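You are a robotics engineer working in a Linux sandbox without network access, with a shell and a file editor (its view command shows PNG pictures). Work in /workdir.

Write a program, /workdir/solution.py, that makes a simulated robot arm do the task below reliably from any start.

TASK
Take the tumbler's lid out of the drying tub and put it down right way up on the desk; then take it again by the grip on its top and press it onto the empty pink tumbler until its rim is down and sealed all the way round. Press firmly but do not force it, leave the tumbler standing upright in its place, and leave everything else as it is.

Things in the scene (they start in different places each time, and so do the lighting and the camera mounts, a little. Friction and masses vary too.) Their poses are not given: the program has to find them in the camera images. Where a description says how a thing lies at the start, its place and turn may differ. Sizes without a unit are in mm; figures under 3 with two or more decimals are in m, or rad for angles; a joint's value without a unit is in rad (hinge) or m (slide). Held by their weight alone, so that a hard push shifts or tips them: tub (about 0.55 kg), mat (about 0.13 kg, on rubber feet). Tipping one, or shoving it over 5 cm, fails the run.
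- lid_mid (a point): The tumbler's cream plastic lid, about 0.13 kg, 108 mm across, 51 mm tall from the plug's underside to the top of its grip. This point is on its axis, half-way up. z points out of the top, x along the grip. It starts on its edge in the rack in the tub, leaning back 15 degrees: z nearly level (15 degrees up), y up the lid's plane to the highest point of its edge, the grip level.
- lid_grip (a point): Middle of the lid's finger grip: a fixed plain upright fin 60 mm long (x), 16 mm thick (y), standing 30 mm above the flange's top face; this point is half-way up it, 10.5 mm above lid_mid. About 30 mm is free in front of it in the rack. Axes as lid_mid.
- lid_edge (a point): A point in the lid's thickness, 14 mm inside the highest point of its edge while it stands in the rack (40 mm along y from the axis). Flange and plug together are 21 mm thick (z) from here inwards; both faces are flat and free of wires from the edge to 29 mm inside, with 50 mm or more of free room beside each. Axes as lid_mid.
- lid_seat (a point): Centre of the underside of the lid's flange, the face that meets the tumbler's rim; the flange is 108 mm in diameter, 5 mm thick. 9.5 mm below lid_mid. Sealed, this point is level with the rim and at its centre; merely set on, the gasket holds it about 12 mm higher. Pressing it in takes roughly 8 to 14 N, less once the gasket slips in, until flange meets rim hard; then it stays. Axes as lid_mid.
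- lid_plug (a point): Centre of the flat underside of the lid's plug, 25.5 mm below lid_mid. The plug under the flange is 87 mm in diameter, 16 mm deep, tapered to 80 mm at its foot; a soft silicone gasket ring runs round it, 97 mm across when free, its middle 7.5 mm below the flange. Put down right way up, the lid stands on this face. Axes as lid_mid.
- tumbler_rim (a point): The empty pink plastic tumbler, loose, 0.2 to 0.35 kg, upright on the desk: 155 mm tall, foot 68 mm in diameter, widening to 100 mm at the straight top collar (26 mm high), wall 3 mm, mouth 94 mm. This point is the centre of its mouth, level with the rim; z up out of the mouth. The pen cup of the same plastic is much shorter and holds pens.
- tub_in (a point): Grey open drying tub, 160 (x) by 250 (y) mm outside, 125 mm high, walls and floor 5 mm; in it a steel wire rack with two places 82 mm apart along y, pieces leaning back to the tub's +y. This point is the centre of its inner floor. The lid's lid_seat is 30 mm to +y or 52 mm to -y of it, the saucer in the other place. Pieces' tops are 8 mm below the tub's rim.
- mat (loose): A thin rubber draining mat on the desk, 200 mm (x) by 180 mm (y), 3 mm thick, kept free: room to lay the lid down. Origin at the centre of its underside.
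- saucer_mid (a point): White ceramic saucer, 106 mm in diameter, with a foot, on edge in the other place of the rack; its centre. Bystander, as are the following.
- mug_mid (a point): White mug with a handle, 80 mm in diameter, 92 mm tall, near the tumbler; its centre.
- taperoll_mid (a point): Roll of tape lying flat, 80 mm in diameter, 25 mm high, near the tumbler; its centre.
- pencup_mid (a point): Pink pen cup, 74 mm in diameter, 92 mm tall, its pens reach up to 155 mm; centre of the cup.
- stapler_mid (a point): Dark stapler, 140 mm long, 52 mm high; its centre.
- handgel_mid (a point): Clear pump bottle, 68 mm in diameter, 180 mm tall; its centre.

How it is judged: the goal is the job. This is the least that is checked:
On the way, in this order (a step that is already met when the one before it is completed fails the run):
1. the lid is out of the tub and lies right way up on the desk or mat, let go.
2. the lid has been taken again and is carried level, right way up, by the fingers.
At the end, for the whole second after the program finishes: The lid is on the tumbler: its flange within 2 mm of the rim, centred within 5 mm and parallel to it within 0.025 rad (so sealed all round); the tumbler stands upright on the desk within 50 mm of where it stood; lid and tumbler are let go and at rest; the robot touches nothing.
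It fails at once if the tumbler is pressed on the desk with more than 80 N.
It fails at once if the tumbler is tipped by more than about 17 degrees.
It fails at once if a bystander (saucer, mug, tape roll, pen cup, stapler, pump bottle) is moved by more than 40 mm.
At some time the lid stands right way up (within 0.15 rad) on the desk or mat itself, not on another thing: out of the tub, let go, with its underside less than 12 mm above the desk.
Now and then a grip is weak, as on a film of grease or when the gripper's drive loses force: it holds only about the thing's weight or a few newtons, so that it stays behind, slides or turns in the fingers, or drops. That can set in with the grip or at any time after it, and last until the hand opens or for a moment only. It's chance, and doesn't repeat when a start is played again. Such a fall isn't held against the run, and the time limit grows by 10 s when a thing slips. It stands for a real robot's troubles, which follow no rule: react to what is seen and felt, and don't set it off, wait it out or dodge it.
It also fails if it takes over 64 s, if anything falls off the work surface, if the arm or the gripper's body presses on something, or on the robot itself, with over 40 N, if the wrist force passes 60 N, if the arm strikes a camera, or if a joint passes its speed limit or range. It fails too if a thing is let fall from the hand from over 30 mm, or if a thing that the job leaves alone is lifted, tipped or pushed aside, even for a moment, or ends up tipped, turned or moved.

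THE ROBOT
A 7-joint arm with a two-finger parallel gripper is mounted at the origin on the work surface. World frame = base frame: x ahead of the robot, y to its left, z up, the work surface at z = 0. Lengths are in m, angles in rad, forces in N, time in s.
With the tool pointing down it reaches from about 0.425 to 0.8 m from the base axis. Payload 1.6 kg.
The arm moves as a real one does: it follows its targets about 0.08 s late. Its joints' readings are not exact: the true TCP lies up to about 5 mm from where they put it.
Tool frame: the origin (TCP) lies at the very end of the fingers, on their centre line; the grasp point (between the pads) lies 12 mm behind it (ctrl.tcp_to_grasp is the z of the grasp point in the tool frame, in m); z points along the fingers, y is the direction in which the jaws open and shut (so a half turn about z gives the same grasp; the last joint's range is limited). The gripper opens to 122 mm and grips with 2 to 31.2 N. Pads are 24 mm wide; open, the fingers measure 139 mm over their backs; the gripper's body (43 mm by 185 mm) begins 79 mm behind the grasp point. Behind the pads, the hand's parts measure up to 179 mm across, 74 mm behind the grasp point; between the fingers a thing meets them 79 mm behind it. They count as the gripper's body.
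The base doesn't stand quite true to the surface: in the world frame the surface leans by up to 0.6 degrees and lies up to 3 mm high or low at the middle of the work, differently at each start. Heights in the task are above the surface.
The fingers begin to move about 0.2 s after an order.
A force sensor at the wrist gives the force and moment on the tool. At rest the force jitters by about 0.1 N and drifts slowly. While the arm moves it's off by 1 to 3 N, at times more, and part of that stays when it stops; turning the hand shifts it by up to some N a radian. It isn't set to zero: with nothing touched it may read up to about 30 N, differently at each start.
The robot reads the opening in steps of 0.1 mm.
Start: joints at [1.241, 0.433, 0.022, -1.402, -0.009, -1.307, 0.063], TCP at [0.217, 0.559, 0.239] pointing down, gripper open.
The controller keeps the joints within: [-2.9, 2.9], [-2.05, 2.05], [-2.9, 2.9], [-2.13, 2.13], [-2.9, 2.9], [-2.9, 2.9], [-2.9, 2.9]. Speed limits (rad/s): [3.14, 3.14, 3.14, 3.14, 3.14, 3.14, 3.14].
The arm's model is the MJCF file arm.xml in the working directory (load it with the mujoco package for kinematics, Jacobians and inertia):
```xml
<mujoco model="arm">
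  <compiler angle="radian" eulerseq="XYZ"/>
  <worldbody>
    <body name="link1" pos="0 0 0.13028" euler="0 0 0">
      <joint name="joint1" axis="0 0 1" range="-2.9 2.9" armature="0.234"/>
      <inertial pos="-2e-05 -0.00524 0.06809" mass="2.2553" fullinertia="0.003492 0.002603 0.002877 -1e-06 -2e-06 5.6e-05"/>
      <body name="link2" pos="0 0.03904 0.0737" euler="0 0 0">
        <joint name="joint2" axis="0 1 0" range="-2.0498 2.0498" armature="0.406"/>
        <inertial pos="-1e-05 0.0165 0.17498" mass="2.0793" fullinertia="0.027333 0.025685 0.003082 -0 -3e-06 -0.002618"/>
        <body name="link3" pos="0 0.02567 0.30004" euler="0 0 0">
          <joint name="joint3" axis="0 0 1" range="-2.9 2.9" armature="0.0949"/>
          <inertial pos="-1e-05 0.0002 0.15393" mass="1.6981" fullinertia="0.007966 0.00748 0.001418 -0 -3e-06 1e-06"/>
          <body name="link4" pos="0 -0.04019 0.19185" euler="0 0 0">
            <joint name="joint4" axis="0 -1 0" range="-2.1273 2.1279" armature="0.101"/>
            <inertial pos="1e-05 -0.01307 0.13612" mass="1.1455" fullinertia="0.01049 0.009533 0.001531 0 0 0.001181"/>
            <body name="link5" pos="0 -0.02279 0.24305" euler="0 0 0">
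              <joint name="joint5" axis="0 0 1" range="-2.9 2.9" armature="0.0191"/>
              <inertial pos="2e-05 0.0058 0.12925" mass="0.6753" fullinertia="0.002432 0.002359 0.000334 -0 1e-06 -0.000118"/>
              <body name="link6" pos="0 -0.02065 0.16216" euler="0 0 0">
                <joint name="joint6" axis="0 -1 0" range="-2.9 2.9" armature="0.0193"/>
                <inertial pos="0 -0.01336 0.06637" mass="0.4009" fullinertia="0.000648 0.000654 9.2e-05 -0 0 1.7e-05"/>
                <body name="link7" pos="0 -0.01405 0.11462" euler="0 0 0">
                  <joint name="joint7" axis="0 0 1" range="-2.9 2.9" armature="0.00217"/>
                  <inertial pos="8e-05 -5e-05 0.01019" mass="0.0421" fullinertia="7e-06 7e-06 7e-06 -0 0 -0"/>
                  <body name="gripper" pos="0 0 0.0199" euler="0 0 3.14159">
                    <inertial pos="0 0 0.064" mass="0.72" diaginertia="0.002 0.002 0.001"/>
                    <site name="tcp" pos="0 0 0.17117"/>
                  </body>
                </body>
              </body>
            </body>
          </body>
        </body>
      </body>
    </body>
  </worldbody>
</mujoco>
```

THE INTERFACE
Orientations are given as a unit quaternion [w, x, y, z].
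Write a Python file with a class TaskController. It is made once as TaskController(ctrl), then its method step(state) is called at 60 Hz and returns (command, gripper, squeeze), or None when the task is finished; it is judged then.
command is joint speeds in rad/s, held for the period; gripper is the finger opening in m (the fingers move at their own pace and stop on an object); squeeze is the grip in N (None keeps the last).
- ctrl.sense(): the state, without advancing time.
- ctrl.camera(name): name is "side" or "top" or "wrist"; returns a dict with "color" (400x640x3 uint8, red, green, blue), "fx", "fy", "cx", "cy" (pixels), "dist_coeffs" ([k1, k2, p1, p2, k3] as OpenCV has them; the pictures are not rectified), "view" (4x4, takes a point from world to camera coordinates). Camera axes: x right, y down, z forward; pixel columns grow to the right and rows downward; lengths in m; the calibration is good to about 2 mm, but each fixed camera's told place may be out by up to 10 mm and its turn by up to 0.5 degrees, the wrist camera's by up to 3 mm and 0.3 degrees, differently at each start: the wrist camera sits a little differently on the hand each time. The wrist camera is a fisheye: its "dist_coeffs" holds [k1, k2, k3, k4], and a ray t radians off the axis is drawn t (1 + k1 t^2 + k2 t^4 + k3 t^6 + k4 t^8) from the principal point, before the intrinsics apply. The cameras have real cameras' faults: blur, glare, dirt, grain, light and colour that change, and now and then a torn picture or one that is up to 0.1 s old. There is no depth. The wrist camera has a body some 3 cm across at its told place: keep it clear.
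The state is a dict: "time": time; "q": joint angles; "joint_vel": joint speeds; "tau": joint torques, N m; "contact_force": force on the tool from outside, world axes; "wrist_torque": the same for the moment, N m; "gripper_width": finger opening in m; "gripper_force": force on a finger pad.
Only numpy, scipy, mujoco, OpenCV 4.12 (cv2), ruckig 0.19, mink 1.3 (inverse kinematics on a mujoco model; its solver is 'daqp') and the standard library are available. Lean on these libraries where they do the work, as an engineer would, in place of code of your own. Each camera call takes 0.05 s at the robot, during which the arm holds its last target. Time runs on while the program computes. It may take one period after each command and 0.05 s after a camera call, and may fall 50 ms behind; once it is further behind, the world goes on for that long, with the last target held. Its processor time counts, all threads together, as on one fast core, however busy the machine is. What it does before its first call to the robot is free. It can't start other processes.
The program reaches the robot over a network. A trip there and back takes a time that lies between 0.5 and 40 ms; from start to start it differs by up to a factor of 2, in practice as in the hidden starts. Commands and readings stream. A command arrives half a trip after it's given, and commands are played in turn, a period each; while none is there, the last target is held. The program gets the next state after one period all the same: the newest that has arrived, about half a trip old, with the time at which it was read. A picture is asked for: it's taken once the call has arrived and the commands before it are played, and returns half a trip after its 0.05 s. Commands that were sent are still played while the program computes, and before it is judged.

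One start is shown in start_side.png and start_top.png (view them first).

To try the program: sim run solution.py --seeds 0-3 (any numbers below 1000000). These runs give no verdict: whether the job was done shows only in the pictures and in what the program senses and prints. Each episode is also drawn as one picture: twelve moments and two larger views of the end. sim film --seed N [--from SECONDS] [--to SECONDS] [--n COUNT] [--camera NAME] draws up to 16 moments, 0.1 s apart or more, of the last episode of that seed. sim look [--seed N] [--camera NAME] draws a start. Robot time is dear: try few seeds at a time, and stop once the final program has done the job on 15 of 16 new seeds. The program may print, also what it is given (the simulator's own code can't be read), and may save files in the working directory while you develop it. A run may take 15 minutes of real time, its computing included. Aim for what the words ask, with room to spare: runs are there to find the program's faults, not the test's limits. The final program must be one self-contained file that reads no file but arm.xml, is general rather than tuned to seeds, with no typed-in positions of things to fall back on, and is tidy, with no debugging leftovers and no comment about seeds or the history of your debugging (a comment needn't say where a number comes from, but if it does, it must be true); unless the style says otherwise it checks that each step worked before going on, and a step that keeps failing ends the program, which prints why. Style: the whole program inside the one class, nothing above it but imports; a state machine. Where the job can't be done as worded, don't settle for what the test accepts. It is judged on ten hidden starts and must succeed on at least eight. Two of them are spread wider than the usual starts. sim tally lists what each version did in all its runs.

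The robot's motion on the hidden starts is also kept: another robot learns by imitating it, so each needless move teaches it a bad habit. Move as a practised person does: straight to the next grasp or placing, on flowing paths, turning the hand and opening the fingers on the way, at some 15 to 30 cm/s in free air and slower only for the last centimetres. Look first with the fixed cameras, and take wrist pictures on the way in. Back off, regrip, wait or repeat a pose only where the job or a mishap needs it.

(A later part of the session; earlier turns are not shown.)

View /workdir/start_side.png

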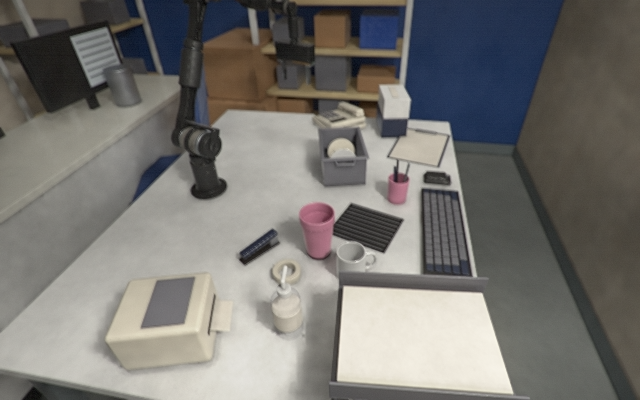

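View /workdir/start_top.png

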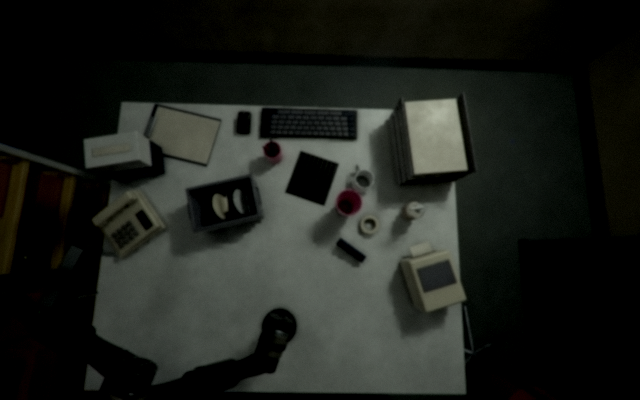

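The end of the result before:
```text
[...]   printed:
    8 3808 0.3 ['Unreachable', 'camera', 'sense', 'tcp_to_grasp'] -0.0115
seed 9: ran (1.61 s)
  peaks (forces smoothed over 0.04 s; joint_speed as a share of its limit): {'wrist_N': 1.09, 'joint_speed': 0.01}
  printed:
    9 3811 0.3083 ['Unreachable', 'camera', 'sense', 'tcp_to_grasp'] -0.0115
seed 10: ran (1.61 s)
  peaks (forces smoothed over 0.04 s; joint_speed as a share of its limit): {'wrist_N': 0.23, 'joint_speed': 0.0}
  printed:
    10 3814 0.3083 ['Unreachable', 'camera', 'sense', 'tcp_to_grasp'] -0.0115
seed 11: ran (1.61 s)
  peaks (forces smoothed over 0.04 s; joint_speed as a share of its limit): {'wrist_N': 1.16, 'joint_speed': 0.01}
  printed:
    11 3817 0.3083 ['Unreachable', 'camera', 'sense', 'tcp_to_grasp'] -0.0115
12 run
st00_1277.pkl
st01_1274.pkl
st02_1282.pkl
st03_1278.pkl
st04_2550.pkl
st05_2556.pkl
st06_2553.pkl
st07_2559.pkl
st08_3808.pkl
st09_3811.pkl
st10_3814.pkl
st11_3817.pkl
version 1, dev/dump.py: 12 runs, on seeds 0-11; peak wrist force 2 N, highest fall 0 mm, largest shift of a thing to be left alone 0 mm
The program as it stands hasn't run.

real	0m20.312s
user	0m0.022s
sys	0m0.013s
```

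```bash
cd /workdir; cat > dev/v.py <<'E'
import pickle,glob,cv2,numpy as np,mujoco
np.set_printoptions(precision=4,suppress=True,linewidth=150)
fs=sorted(glob.glob('data/st*'),key=lambda f:int(f.split('_')[1][:-4]))
D=[pickle.load(open(f,'rb')) for f in fs]
m=mujoco.MjModel.from_xml_path('arm.xml');d=mujoco.MjData(m)
for x in D[:4]:
    d.qpos[:]=x['state']['q'];mujoco.mj_kinematics(m,d)
    T=np.eye(4);T[:3,:3]=d.site_xmat[0].reshape(3,3);T[:3,3]=d.site_xpos[0]
    print(x['state']);print(T)
    for n,c in x['cams'].items():
        c=c[0];print(n,{k:v for k,v in c.items() if k not in('color','view')});W=np.linalg.inv(c['view'])
        print(W if n!='wrist' else np.linalg.inv(T)@W)
def g(im):
    im=im.astype(float);return np.clip((im/np.percentile(im,98))**.7*240,0,255).astype(np.uint8)[...,::-1]
T=[cv2.resize(g(x['cams']['top'][0]['color'])[90:290,110:450],None,fx=1.8,fy=1.8,interpolation=cv2.INTER_CUBIC) for x in D]
cv2.imwrite('m.png',np.vstack([np.hstack(T[i:i+3]) for i in range(0,12,3)]))
T=[cv2.resize(g(x['cams']['side'][0]['color'])[90:330,220:480],None,fx=1.8,fy=1.8,interpolation=cv2.INTER_CUBIC) for x in D]
cv2.imwrite('m2.png',np.vstack([np.hstack(T[i:i+4]) for i in range(0,12,4)]))
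E
python dev/v.py
```

View /workdir/m.png

View /workdir/m2.png

```text
{'time': 0.0, 'q': array([ 1.242 ,  0.4425,  0.0259, -1.4027, -0.0036, -1.304 ,  0.0644]), 'joint_vel': array([ 0.0003, -0.0039,  0.0002,  0.0021,  0.0019, -0.0154,  0.0026]), 'tau': array([ -0.2117, -17.5382,  -1.0709,  10.1817,  -0.3823,  -0.2088,   0.0174]), 'contact_force': array([  4.5544,   8.6311, -14.4493]), 'wrist_torque': array([ 0.2071, -0.273 , -0.1005]), 'gripper_force': 0.0, 'gripper_width': 0.12195199999999999}
[[ 0.3605  0.9327 -0.0095  0.2132]
 [ 0.9327 -0.3605 -0.0048  0.5618]
 [-0.0079 -0.0071 -0.9999  0.2321]
 [ 0.      0.      0.      1.    ]]
top {'fx': 291.02222222222224, 'fy': 291.02222222222224, 'cx': 317.7222222222222, 'cy': 204.23333333333332, 'dist_coeffs': array([0., 0., 0., 0., 0.])}
[[-0.0102 -0.9875  0.1576  0.3168]
 [-0.9999  0.0107  0.0024 -0.144 ]
 [-0.004  -0.1575 -0.9875  1.2448]
 [ 0.      0.      0.      1.    ]]
side {'fx': 359.50000000000006, 'fy': 359.11111111111114, 'cx': 327.5388888888889, 'cy': 200.0, 'dist_coeffs': array([-0.0546,  0.0641,  0.0003, -0.    , -0.0207])}
[[ 0.9779  0.1259 -0.1672  0.6844]
 [ 0.2092 -0.5629  0.7996 -1.0476]
 [ 0.0066 -0.8169 -0.5768  0.772 ]
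 [ 0.      0.      0.      1.    ]]
wrist {'fx': 213.94, 'fy': 214.3, 'cx': 322.46, 'cy': 189.86, 'dist_coeffs': array([-0.018 , -0.0067,  0.0014, -0.0001])}
[[ 0.0005 -0.9559 -0.2937  0.081 ]
 [ 1.      0.0008 -0.0009 -0.0106]
 [ 0.0011 -0.2937  0.9559 -0.1503]
 [ 0.      0.      0.      1.    ]]
{'time': 0.0, 'q': array([ 1.2454,  0.4425,  0.026 , -1.4028, -0.0057, -1.3041,  0.0642]), 'joint_vel': array([-0.0016, -0.0029, -0.0029,  0.0065, -0.0158, -0.0148, -0.0104]), 'tau': array([ -0.1697, -17.3412,  -0.9562,  10.2218,  -0.364 ,   0.0101,   0.017 ]), 'contact_force': array([ 1.2515, -8.3156, -3.7283]), 'wrist_torque': array([-0.0877,  0.0195, -0.0967]), 'gripper_force': 0.0, 'gripper_width': 0.12195199999999999}
[[ 0.3565  0.9343 -0.0076  0.2118]
 [ 0.9343 -0.3565 -0.0056  0.5623]
 [-0.008  -0.0051 -1.      0.2322]
 [ 0.      0.      0.      1.    ]]
top {'fx': 291.02222222222224, 'fy': 291.02222222222224, 'cx': 317.7222222222222, 'cy': 204.23333333333332, 'dist_coeffs': array([0., 0., 0., 0., 0.])}
[[-0.0198 -0.9872  0.1585  0.3046]
 [-0.9998  0.0205  0.0028 -0.1243]
 [-0.006  -0.1584 -0.9874  1.2614]
 [ 0.      0.      0.      1.    ]]
side {'fx': 359.50000000000006, 'fy': 359.11111111111114, 'cx': 327.5388888888889, 'cy': 200.0, 'dist_coeffs': array([-0.0546,  0.0641,  0.0003, -0.    , -0.0207])}
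[[ 0.9818  0.0849 -0.1697  0.6905]
 [ 0.1869 -0.5876  0.7872 -1.0289]
 [-0.0328 -0.8046 -0.5928  0.788 ]
 [ 0.      0.      0.      1.    ]]
wrist {'fx': 213.94, 'fy': 214.3, 'cx': 322.46, 'cy': 189.86, 'dist_coeffs': array([-0.018 , -0.0067,  0.0014, -0.0001])}
[[ 0.0006 -0.9557 -0.2943  0.0809]
 [ 1.      0.0009 -0.0007 -0.0105]
 [ 0.0009 -0.2943  0.9557 -0.1503]
 [ 0.      0.      0.      1.    ]]
{'time': 0.0, 'q': array([ 1.2396,  0.4331,  0.0258, -1.4021, -0.006 , -1.3054,  0.0638]), 'joint_vel': array([-0.001 , -0.0016, -0.0002,  0.0006, -0.0016,  0.0001,  0.0009]), 'tau': array([ -0.1776, -25.9916,  -1.0924,  10.7371,  -0.4067,   0.0032,  -0.0023]), 'contact_force': array([ -0.3416,  -3.097 , -12.4232]), 'wrist_torque': array([ 0.1117,  0.1745, -0.0485]), 'gripper_force': 0.0, 'gripper_width': 0.12195199999999999}
[[ 0.3617  0.9323 -0.0045  0.2151]
 [ 0.9323 -0.3617  0.0026  0.5606]
 [ 0.0008 -0.0051 -1.      0.2381]
 [ 0.      0.      0.      1.    ]]
top {'fx': 291.02222222222224, 'fy': 291.02222222222224, 'cx': 317.7222222222222, 'cy': 204.23333333333332, 'dist_coeffs': array([0., 0., 0., 0., 0.])}
[[ 0.0137 -0.9861  0.1655  0.3069]
 [-0.9997 -0.0168 -0.0169 -0.1187]
 [ 0.0194 -0.1652 -0.9861  1.269 ]
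 [ 0.      0.      0.      1.    ]]
side {'fx': 359.50000000000006, 'fy': 359.11111111111114, 'cx': 327.5388888888889, 'cy': 200.0, 'dist_coeffs': array([-0.0546,  0.0641,  0.0003, -0.    , -0.0207])}
[[ 0.9792  0.1372 -0.1496  0.6799]
 [ 0.2022 -0.5949  0.7779 -1.0286]
 [ 0.0177 -0.792  -0.6103  0.8053]
 [ 0.      0.      0.      1.    ]]
wrist {'fx': 213.94, 'fy': 214.3, 'cx': 322.46, 'cy': 189.86, 'dist_coeffs': array([-0.018 , -0.0067,  0.0014, -0.0001])}
[[ 0.0004 -0.9554 -0.2953  0.0809]
 [ 1.      0.0007 -0.0011 -0.0105]
 [ 0.0013 -0.2953  0.9554 -0.1495]
 [ 0.      0.      0.      1.    ]]
{'time': 0.0, 'q': array([ 1.2372,  0.4426,  0.0259, -1.4027, -0.0037, -1.304 ,  0.0621]), 'joint_vel': array([ 0.0054, -0.0036,  0.0055,  0.0015,  0.0068, -0.0165, -0.0019]), 'tau': array([  0.1719, -17.5693,  -0.8815,  10.049 ,  -0.3775,  -0.0004,   0.0157]), 'contact_force': array([4.1005, 0.0493, 0.5115]), 'wrist_torque': array([ 0.0009, -0.0594, -0.0353]), 'gripper_force': 0.0, 'gripper_width': 0.12195199999999999}
[[ 0.3628  0.9318 -0.0094  0.2159]
 [ 0.9318 -0.3629 -0.0048  0.5608]
 [-0.0079 -0.007  -0.9999  0.2321]
 [ 0.      0.      0.      1.    ]]
top {'fx': 291.02222222222224, 'fy': 291.02222222222224, 'cx': 317.7222222222222, 'cy': 204.23333333333332, 'dist_coeffs': array([0., 0., 0., 0., 0.])}
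[[ 0.0234 -0.9896  0.1418  0.3091]
 [-0.9997 -0.0221  0.0108 -0.1301]
 [-0.0075 -0.142  -0.9898  1.2658]
 [ 0.      0.      0.      1.    ]]
side {'fx': 359.50000000000006, 'fy': 359.11111111111114, 'cx': 327.5388888888889, 'cy': 200.0, 'dist_coeffs': array([-0.0546,  0.0641,  0.0003, -0.    , -0.0207])}
[[ 0.9786  0.1356 -0.1546  0.6561]
 [ 0.2048 -0.5773  0.7904 -1.0178]
 [ 0.0179 -0.8052 -0.5927  0.7738]
 [ 0.      0.      0.      1.    ]]
wrist {'fx': 213.94, 'fy': 214.3, 'cx': 322.46, 'cy': 189.86, 'dist_coeffs': array([-0.018 , -0.0067,  0.0014, -0.0001])}
[[ 0.0005 -0.9559 -0.2938  0.081 ]
 [ 1.      0.0008 -0.0009 -0.0105]
 [ 0.0011 -0.2938  0.9559 -0.1503]
 [ 0.      0.      0.      1.    ]]
```

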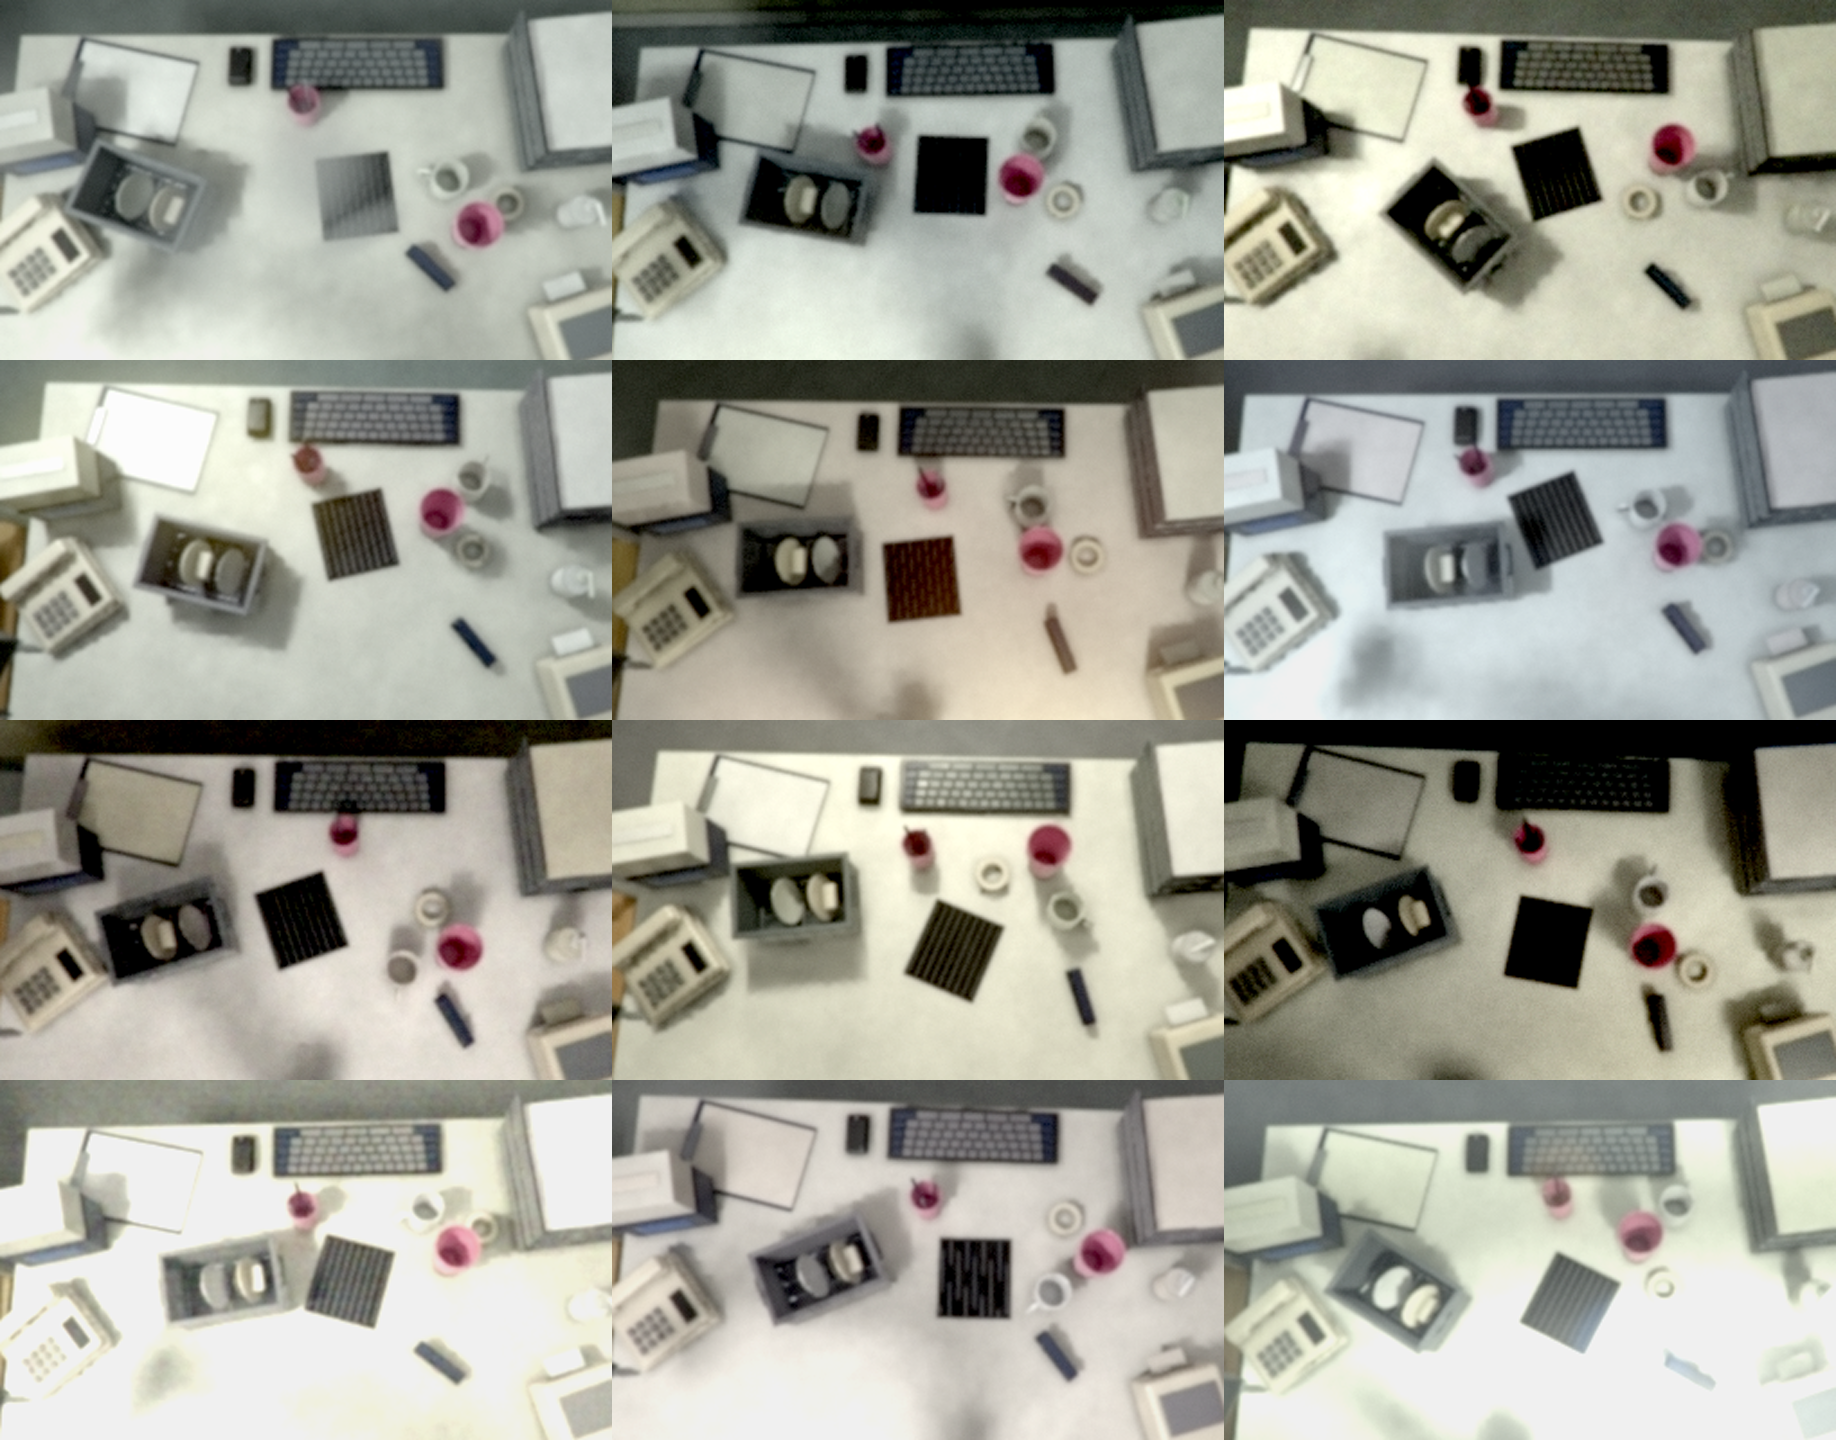

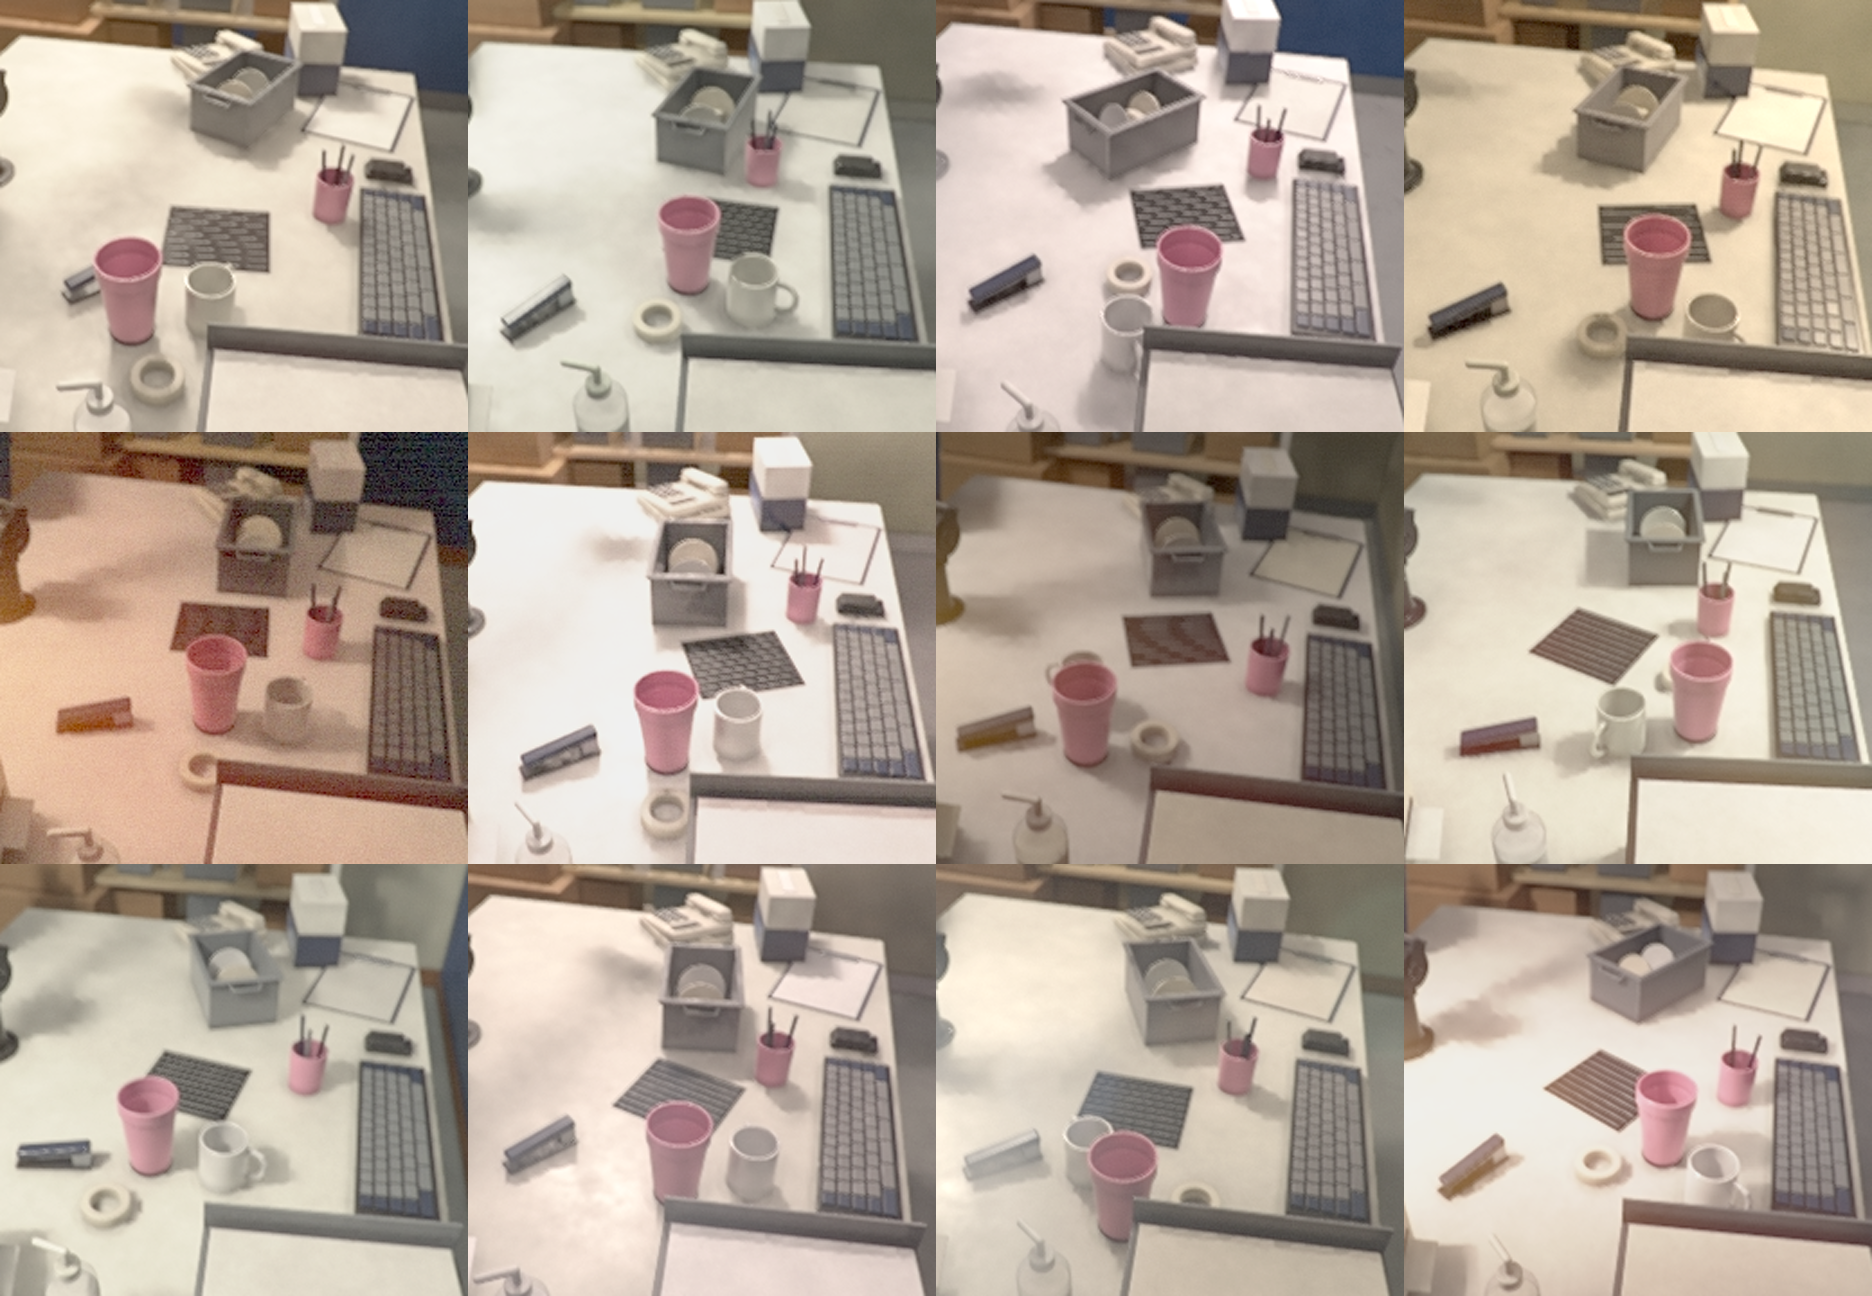

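```bash
cd /workdir; cat > dev/coarse.py <<'E'
import pickle,glob,cv2,numpy as np,time
np.set_printoptions(precision=3,suppress=True,linewidth=150)
cv2.setNumThreads(1)
fs=sorted(glob.glob('data/st*'),key=lambda f:int(f.split('_')[1][:-4]))
D=[pickle.load(open(f,'rb')) for f in fs]
CELL=.005;X0,Y0=.2,-.65;NX,NY=160,270
def prep(cs):
    c=dict(cs[0]);K=np.array([[c['fx'],0,c['cx']],[0,c['fy'],c['cy']],[0,0,1]])
    im=np.mean([x['color'] for x in cs],0).astype(np.float32)
    im=cv2.undistort(im,K,c['dist_coeffs']) if c['dist_coeffs'].any() else im
    c['P']=K@c['view'][:3]
    im=cv2.GaussianBlur(im,(0,0),.7)
    d=np.median(plan(c,im,0).reshape(-1,3)[::7],0)
    c['log']=np.log(im/d+.15)
    return c
def plan(c,im,z):
    H=c['P']@np.array([[CELL,0,X0],[0,CELL,Y0],[0,0,z],[0,0,1]])
    return cv2.warpPerspective(im,H,(NX,NY),flags=cv2.INTER_LINEAR|cv2.WARP_INVERSE_MAP,borderMode=cv2.BORDER_REPLICATE)
def unit(a,lo,hi): return np.clip((a-lo)/(hi-lo),0,1).astype(np.float32)
def best(m,dist,yaws,band,inner):
    g=np.arange(-36,37)*CELL;x,y=np.meshgrid(g,g);b=(-9,)
    for a in yaws:
        d=dist(x*np.cos(a)+y*np.sin(a),-x*np.sin(a)+y*np.cos(a))
        i=(d<0)&(d>-inner);o=(d>0)&(d<band)
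        s=cv2.filter2D(m,-1,(i/i.sum()-o/o.sum()).astype(np.float32))
        _,v,_,p=cv2.minMaxLoc(s)
        if v>b[0]:b=(v,X0+p[0]*CELL,Y0+p[1]*CELL,a)
    return np.array(b)
rect=lambda a,b:(lambda x,y:np.maximum(abs(x)-a,abs(y)-b))
disc=lambda r:(lambda x,y:np.hypot(x,y)-r)
out=[]
for k,x in enumerate(D):
    t=time.process_time()
    C=[prep(x['cams'][n]) for n in('top','side')]
    for c in C:
        L=c['log'];g=L.mean(2);p=L[...,0]-L[...,1]+.5*(L[...,2]-L[...,1])
        G=plan(c,g,0);hi=np.percentile(G,70);lo=np.percentile(G,8)
        c['dark']=unit(hi-g,.15*(hi-lo),.7*(hi-lo))
        P=plan(c,p,0);c['pink']=unit(p,np.median(P),np.percentile(P,99.6))
    hull=lambda n,zs:np.min([plan(c,c[n],z) for c in C for z in zs],0)
    h=hull('dark',(.005,.12));tub=best(h,rect(.082,.127),np.radians(np.arange(-75,76,5)),.02,.025)
    m=np.mean([plan(c,c['dark'],.003) for c in C],0)*(1-h)
    mat=best(m,rect(.1,.09),np.radians(np.arange(-90,90,7.5)),.02,.09)
    p=hull('pink',(.11,.15));tum=best(p,disc(.048),[0],.015,.05)
    p2=hull('pink',(.02,.08));cv2.circle(p2,(int((tum[1]-X0)/CELL),int((tum[2]-Y0)/CELL)),14,0,-1);pen=best(p2,disc(.037),[0],.015,.05)
    print(k,tub,mat,tum[:3],pen[:3],round(time.process_time()-t,2))
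    v=np.clip((np.exp(plan(C[0],C[0]['log'],.1))-.15)**.7*170,0,255).astype(np.uint8)[...,::-1].copy()
    v=np.hstack([v,(np.dstack([h,m,np.maximum(p,p2)])*255).astype(np.uint8)])
    for o in (0,NX):
      for b,s in((tub,(.16,.25)),(mat,(.2,.18)),(tum,(.1,.1)),(pen,(.074,.074))):
        cv2.polylines(v,[cv2.boxPoints((((b[1]-X0)/CELL+o,(b[2]-Y0)/CELL),(s[0]/CELL,s[1]/CELL),np.degrees(b[3]))).round().astype(np.int32)],True,(0,255,255))
    out.append(cv2.resize(v,None,fx=1.5,fy=1.5))
cv2.imwrite('m.png',np.vstack([np.hstack(out[i:i+4]) for i in range(0,12,4)]))
E
python dev/coarse.py
```

View /workdir/m.png

```text
0 [ 0.336  0.995 -0.01   0.   ] [ 0.679  0.535 -0.095  0.131] [ 0.425  0.445 -0.365] [0.222 0.745 0.025] 0.18
1 [ 0.409  0.525  0.27  -0.175] [ 0.401  0.875  0.135 -1.571] [ 0.51   0.555 -0.205] [0.279 0.655 0.14 ] 0.16
2 [ 0.397  0.455  0.19  -0.698] [ 0.509  0.6   -0.035  0.262] [ 0.361  0.635 -0.3  ] [0.22  0.745 0.15 ] 0.15
3 [ 0.354  0.475  0.27  -0.175] [ 0.572  0.57  -0.07   0.262] [ 0.457  0.6   -0.265] [0.225 0.73  0.045] 0.14
4 [0.382 0.515 0.31  0.087] [0.592 0.48  0.045 0.131] [ 0.475  0.525 -0.24 ] [0.347 0.69  0.015] 0.15
5 [0.386 0.495 0.195 0.087] [ 0.444  0.635 -0.025 -1.309] [ 0.484  0.52  -0.31 ] [0.335 0.735 0.15 ] 0.14
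6 [0.354 0.505 0.33  0.262] [0.565 0.53  0.04  0.393] [ 0.462  0.455 -0.325] [ 0.417  0.725 -0.07 ] 0.14
7 [0.506 0.545 0.32  0.087] [ 0.738  0.445 -0.035 -0.393] [ 0.459  0.665 -0.25 ] [0.279 0.68  0.055] 0.14
8 [ 0.403  0.995 -0.01   0.   ] [ 0.65   0.47  -0.03  -0.131] [ 0.347  0.445 -0.27 ] [0.168 0.695 0.015] 0.15
9 [ 0.406  0.54  -0.035 -0.262] [ 0.402  0.875  0.155 -1.571] [ 0.463  0.575 -0.315] [0.302 0.695 0.035] 0.15
10 [0.447 0.505 0.24  0.436] [ 0.668  0.5   -0.09   0.   ] [ 0.397  0.55  -0.395] [0.376 0.68  0.005] 0.15
11 [ 0.454  0.995 -0.005  0.   ] [ 0.699  0.47  -0.045 -0.524] [ 0.492  0.605 -0.21 ] [ 0.417  0.72  -0.02 ] 0.16
/workdir/dev/coarse.py:47: RuntimeWarning: invalid value encountered in power
  v=np.clip((np.exp(plan(C[0],C[0]['log'],.1))-.15)**.7*170,0,255).astype(np.uint8)[...,::-1].copy()
/workdir/dev/coarse.py:47: RuntimeWarning: invalid value encountered in cast
  v=np.clip((np.exp(plan(C[0],C[0]['log'],.1))-.15)**.7*170,0,255).astype(np.uint8)[...,::-1].copy()
```

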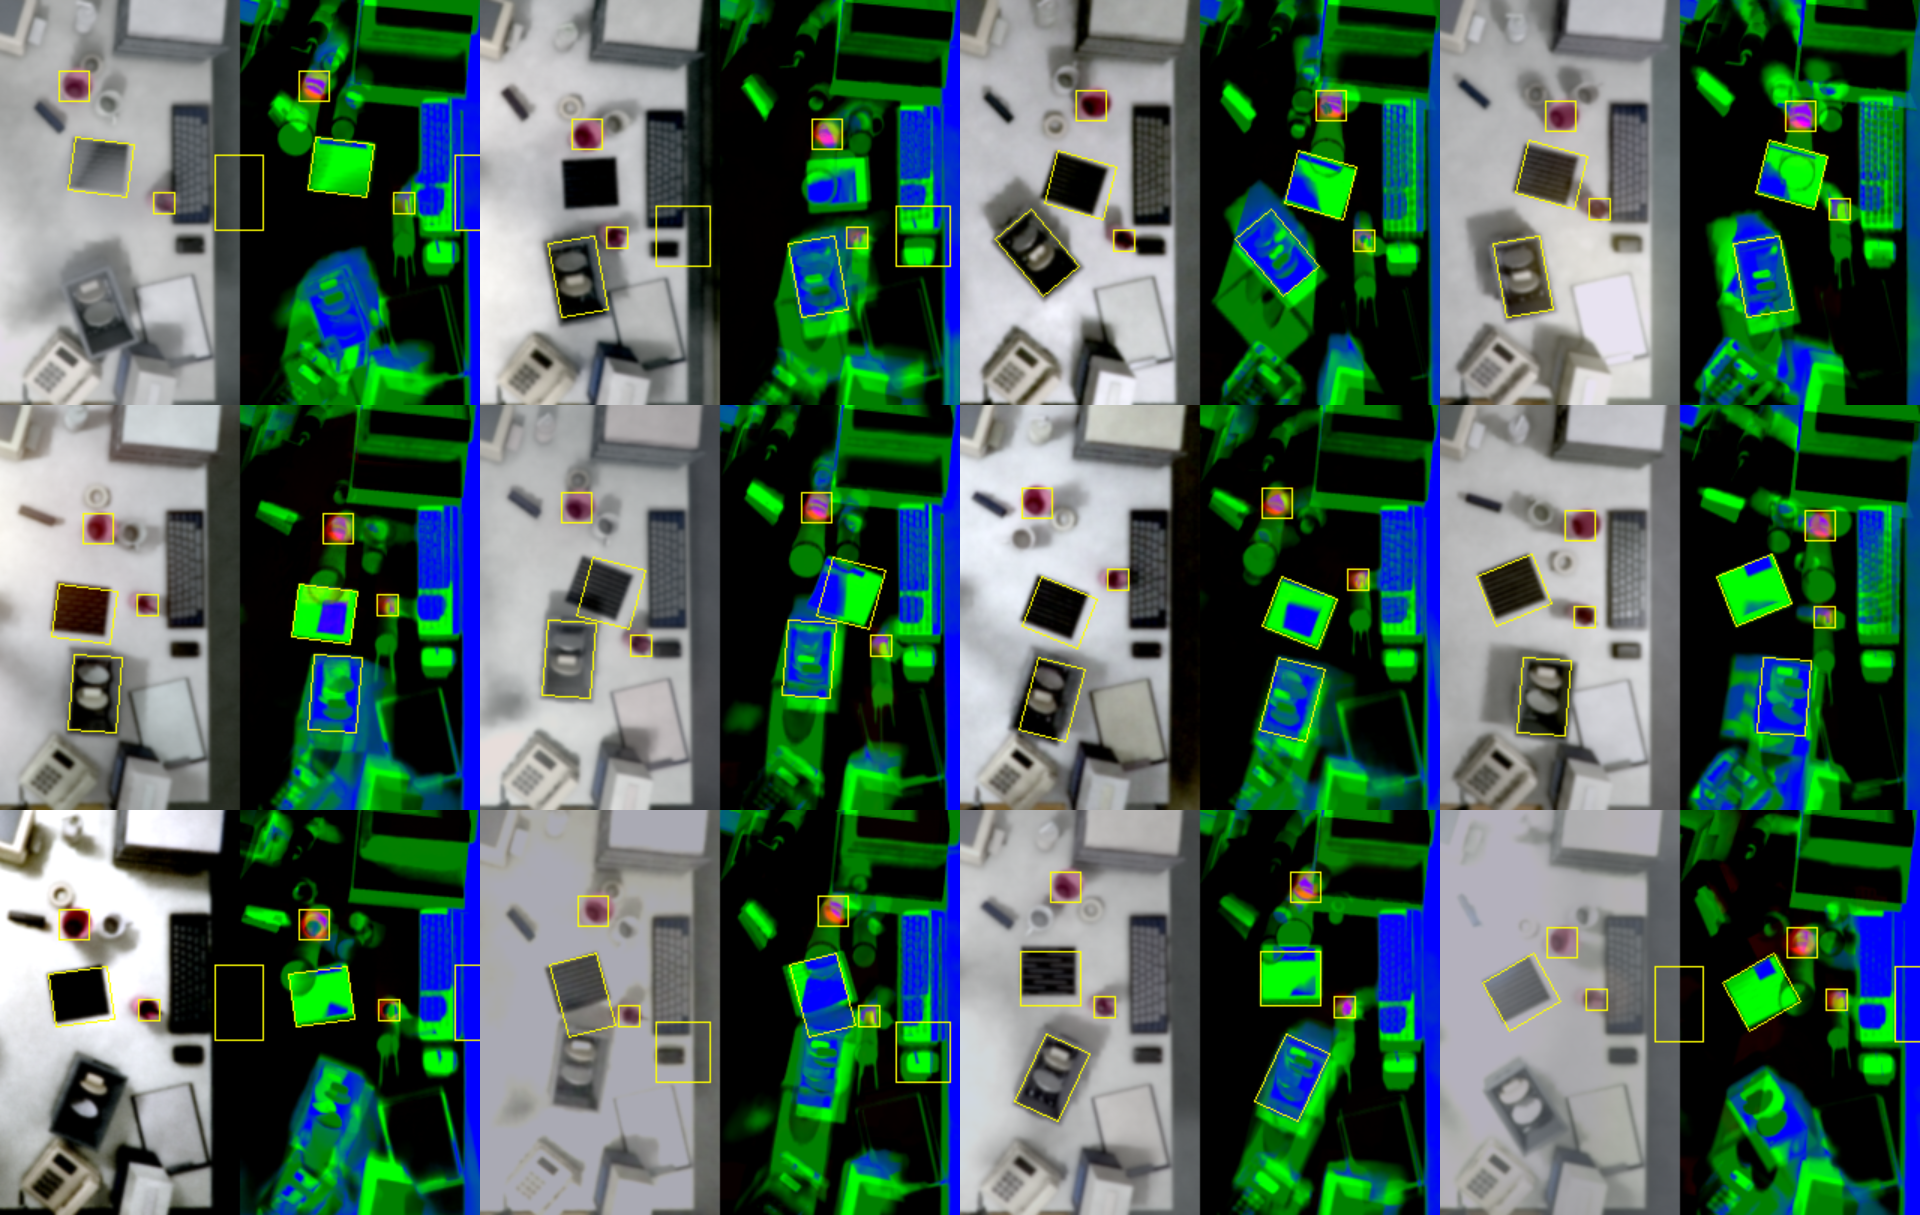

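```bash
cd /workdir; python - <<'E'
s=open('dev/coarse.py').read()
a=s.index('def best');b=s.index('out=[]')
s=s[:a]+'''
g_=np.arange(-34,35)*CELL;GX,GY=np.meshgrid(g_,g_)
def best(kernels,yaws,allowed):
    b=(-9,)
    for a in yaws:
        x,y=GX*np.cos(a)+GY*np.sin(a),-GX*np.sin(a)+GY*np.cos(a)
        ss=[cv2.filter2D(m,-1,k.astype(np.float32)) for m,k in kernels(x,y,a)]
        _,v,_,p=cv2.minMaxLoc(sum(ss),allowed.astype(np.uint8))
        if v>b[0]:b=(v,X0+p[0]*CELL,Y0+p[1]*CELL,a,*[q[p[1],p[0]] for q in ss])
    return np.array(b)
def contrast(d,inner,outer):
    i=(d<0)&(d>-inner);o=(d>0)&(d<outer)
    return i/i.sum()-o/o.sum()
def edges(c,z):
    g=plan(c,c['grey'],z)
    v=(cv2.Sobel(g,-1,1,0)+1j*cv2.Sobel(g,-1,0,1))/8
    return v*v/(abs(v)**2+.025**2)
def outline(E,x,y,a,hx,hy):
    dx,dy=abs(x)-hx,abs(y)-hy
    k=np.exp(-(np.maximum(dx,dy)/.009)**2);k=k/k.sum()*np.sign(dx-dy)
    return (E*np.exp(-2j*a)).real.astype(np.float32),k
WX,WY=np.meshgrid(X0+np.arange(NX)*CELL,Y0+np.arange(NY)*CELL)
REACH=(np.hypot(WX,WY)<.82)&(np.hypot(WX,WY)>.33)
'''+s[b:]
a=s.index("    h=hull('dark'");b=s.index("    print(k")
s=s[:a]+'''    for c in C:
        g=c['log'].mean(2);G=plan(c,g,0);c['grey']=g/(np.percentile(G,70)-np.percentile(G,8))
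    h=hull('dark',(.005,.12));E=sum(edges(c,.125) for c in C)/2;Dk=plan(C[0],C[0]['dark'],.07)
    def tubk(x,y,a):
        d=np.maximum(abs(x)-.08,abs(y)-.125)
        pc=np.minimum(np.hypot(x/.045,(y-.025)/.02),np.hypot(x/.045,(y+.052)/.02))<1
        rest=(d<-.01)&~pc
        return [outline(E,x,y,a,.08,.125),(h,.5*contrast(d,.025,.02)),(Dk,.5*(rest/rest.sum()-pc/pc.sum()))]
    tub=best(tubk,np.radians(np.arange(-75,76,5)),REACH)
    m=np.mean([plan(c,c['dark'],.003) for c in C],0);E0=sum(edges(c,.003) for c in C)/2
    free=REACH&(np.hypot(WX-tub[1],WY-tub[2])>.15)
    mat=best(lambda x,y,a:[outline(E0,x,y,a,.1,.09),(m,contrast(np.maximum(abs(x)-.1,abs(y)-.09),.09,.02))],np.radians(np.arange(-90,90,7.5)),free)
    p=hull('pink',(.11,.15));tum=best(lambda x,y,a:[(p,contrast(np.hypot(x,y)-.048,.05,.015))],[0],REACH)
    p2=hull('pink',(.02,.08));pen=best(lambda x,y,a:[(p2,contrast(np.hypot(x,y)-.037,.05,.015))],[0],np.hypot(WX-tum[1],WY-tum[2])>.09)
    Yl=plan(C[0],C[0]['log'][...,:2].mean(2)-C[0]['log'][...,2],.075)
    yel=[cv2.getRectSubPix(Yl,(7,7),((tub[1]-np.sin(tub[3])*o-X0)/CELL,(tub[2]+np.cos(tub[3])*o-Y0)/CELL)).mean() for o in (.025,-.057)]
    print(np.array(yel),end=' ')
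'''+s[b:]
s=s.replace('-.15)**.7','-.15).clip(0)**.7').replace("v=np.hstack([v,(np.dstack([h,m,np.maximum(p,p2)])*255).astype(np.uint8)])","v=np.hstack([v,np.clip((np.exp(plan(C[1],C[1]['log'],.125))-.15).clip(0)**.7*170,0,255).astype(np.uint8)[...,::-1]]).copy()").replace("C[0]['log'],.1))","C[0]['log'],.125))")
open('dev/coarse.py','w').write(s)
E
python dev/coarse.py
```

View /workdir/m.png

```text
[-0.001  0.02 ] 0 [ 0.915  0.52   0.375 -0.349  0.655  0.143  0.116] [ 1.441  0.535 -0.095  0.131  0.716  0.725] [ 0.425  0.445 -0.365] [0.222 0.745 0.025] 0.42
[0.125 0.017] 1 [ 0.856  0.525  0.275 -0.175  0.44   0.203  0.212] [ 1.198  0.59  -0.035  0.     0.483  0.715] [ 0.51   0.555 -0.205] [0.279 0.655 0.14 ] 0.39
[0.226 0.069] 2 [ 1.08   0.455  0.19  -0.698  0.754  0.2    0.126] [ 1.469  0.6   -0.035  0.262  0.675  0.794] [ 0.361  0.635 -0.3  ] [0.22  0.745 0.15 ] 0.39
[0.102 0.096] 3 [ 0.848  0.475  0.26  -0.175  0.563  0.171  0.113] [ 1.508  0.57  -0.07   0.262  0.738  0.77 ] [ 0.457  0.6   -0.265] [0.225 0.73  0.045] 0.4
[ 0.119 -0.009] 4 [1.198 0.515 0.31  0.087 0.701 0.192 0.304] [1.612 0.48  0.04  0.131 0.77  0.842] [ 0.475  0.525 -0.24 ] [0.347 0.69  0.015] 0.39
[ 0.063 -0.039] 5 [1.155 0.49  0.195 0.087 0.814 0.197 0.143] [ 1.448  0.62  -0.03   0.393  0.747  0.701] [ 0.484  0.52  -0.31 ] [0.335 0.735 0.15 ] 0.37
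[0.16  0.023] 6 [1.116 0.49  0.32  0.349 0.711 0.175 0.23 ] [1.616 0.53  0.04  0.393 0.771 0.844] [ 0.462  0.455 -0.325] [ 0.417  0.725 -0.07 ] 0.37
[0.049 0.11 ] 7 [1.197 0.545 0.32  0.087 0.725 0.236 0.237] [ 1.698  0.445 -0.035 -0.393  0.831  0.867] [ 0.459  0.665 -0.25 ] [0.279 0.68  0.055] 0.38
[-0.065  0.218] 8 [0.937 0.49  0.32  0.436 0.524 0.115 0.298] [ 1.45   0.47  -0.035 -0.131  0.705  0.745] [ 0.347  0.445 -0.27 ] [0.168 0.695 0.015] 0.37
[0.014 0.042] 9 [0.918 0.52  0.205 0.175 0.682 0.107 0.129] [ 1.163  0.53  -0.075 -0.262  0.529  0.634] [ 0.463  0.575 -0.315] [0.302 0.695 0.035] 0.38
[-0.033  0.088] 10 [1.057 0.5   0.24  0.436 0.697 0.201 0.159] [ 1.395  0.5   -0.105  0.     0.644  0.751] [ 0.397  0.55  -0.395] [0.376 0.68  0.005] 0.36
[-0.037 -0.001] 11 [ 1.183  0.485  0.34  -0.611  0.675  0.129  0.379] [ 1.4    0.47  -0.045 -0.524  0.623  0.778] [ 0.492  0.605 -0.21 ] [ 0.417  0.72  -0.02 ] 0.38
```

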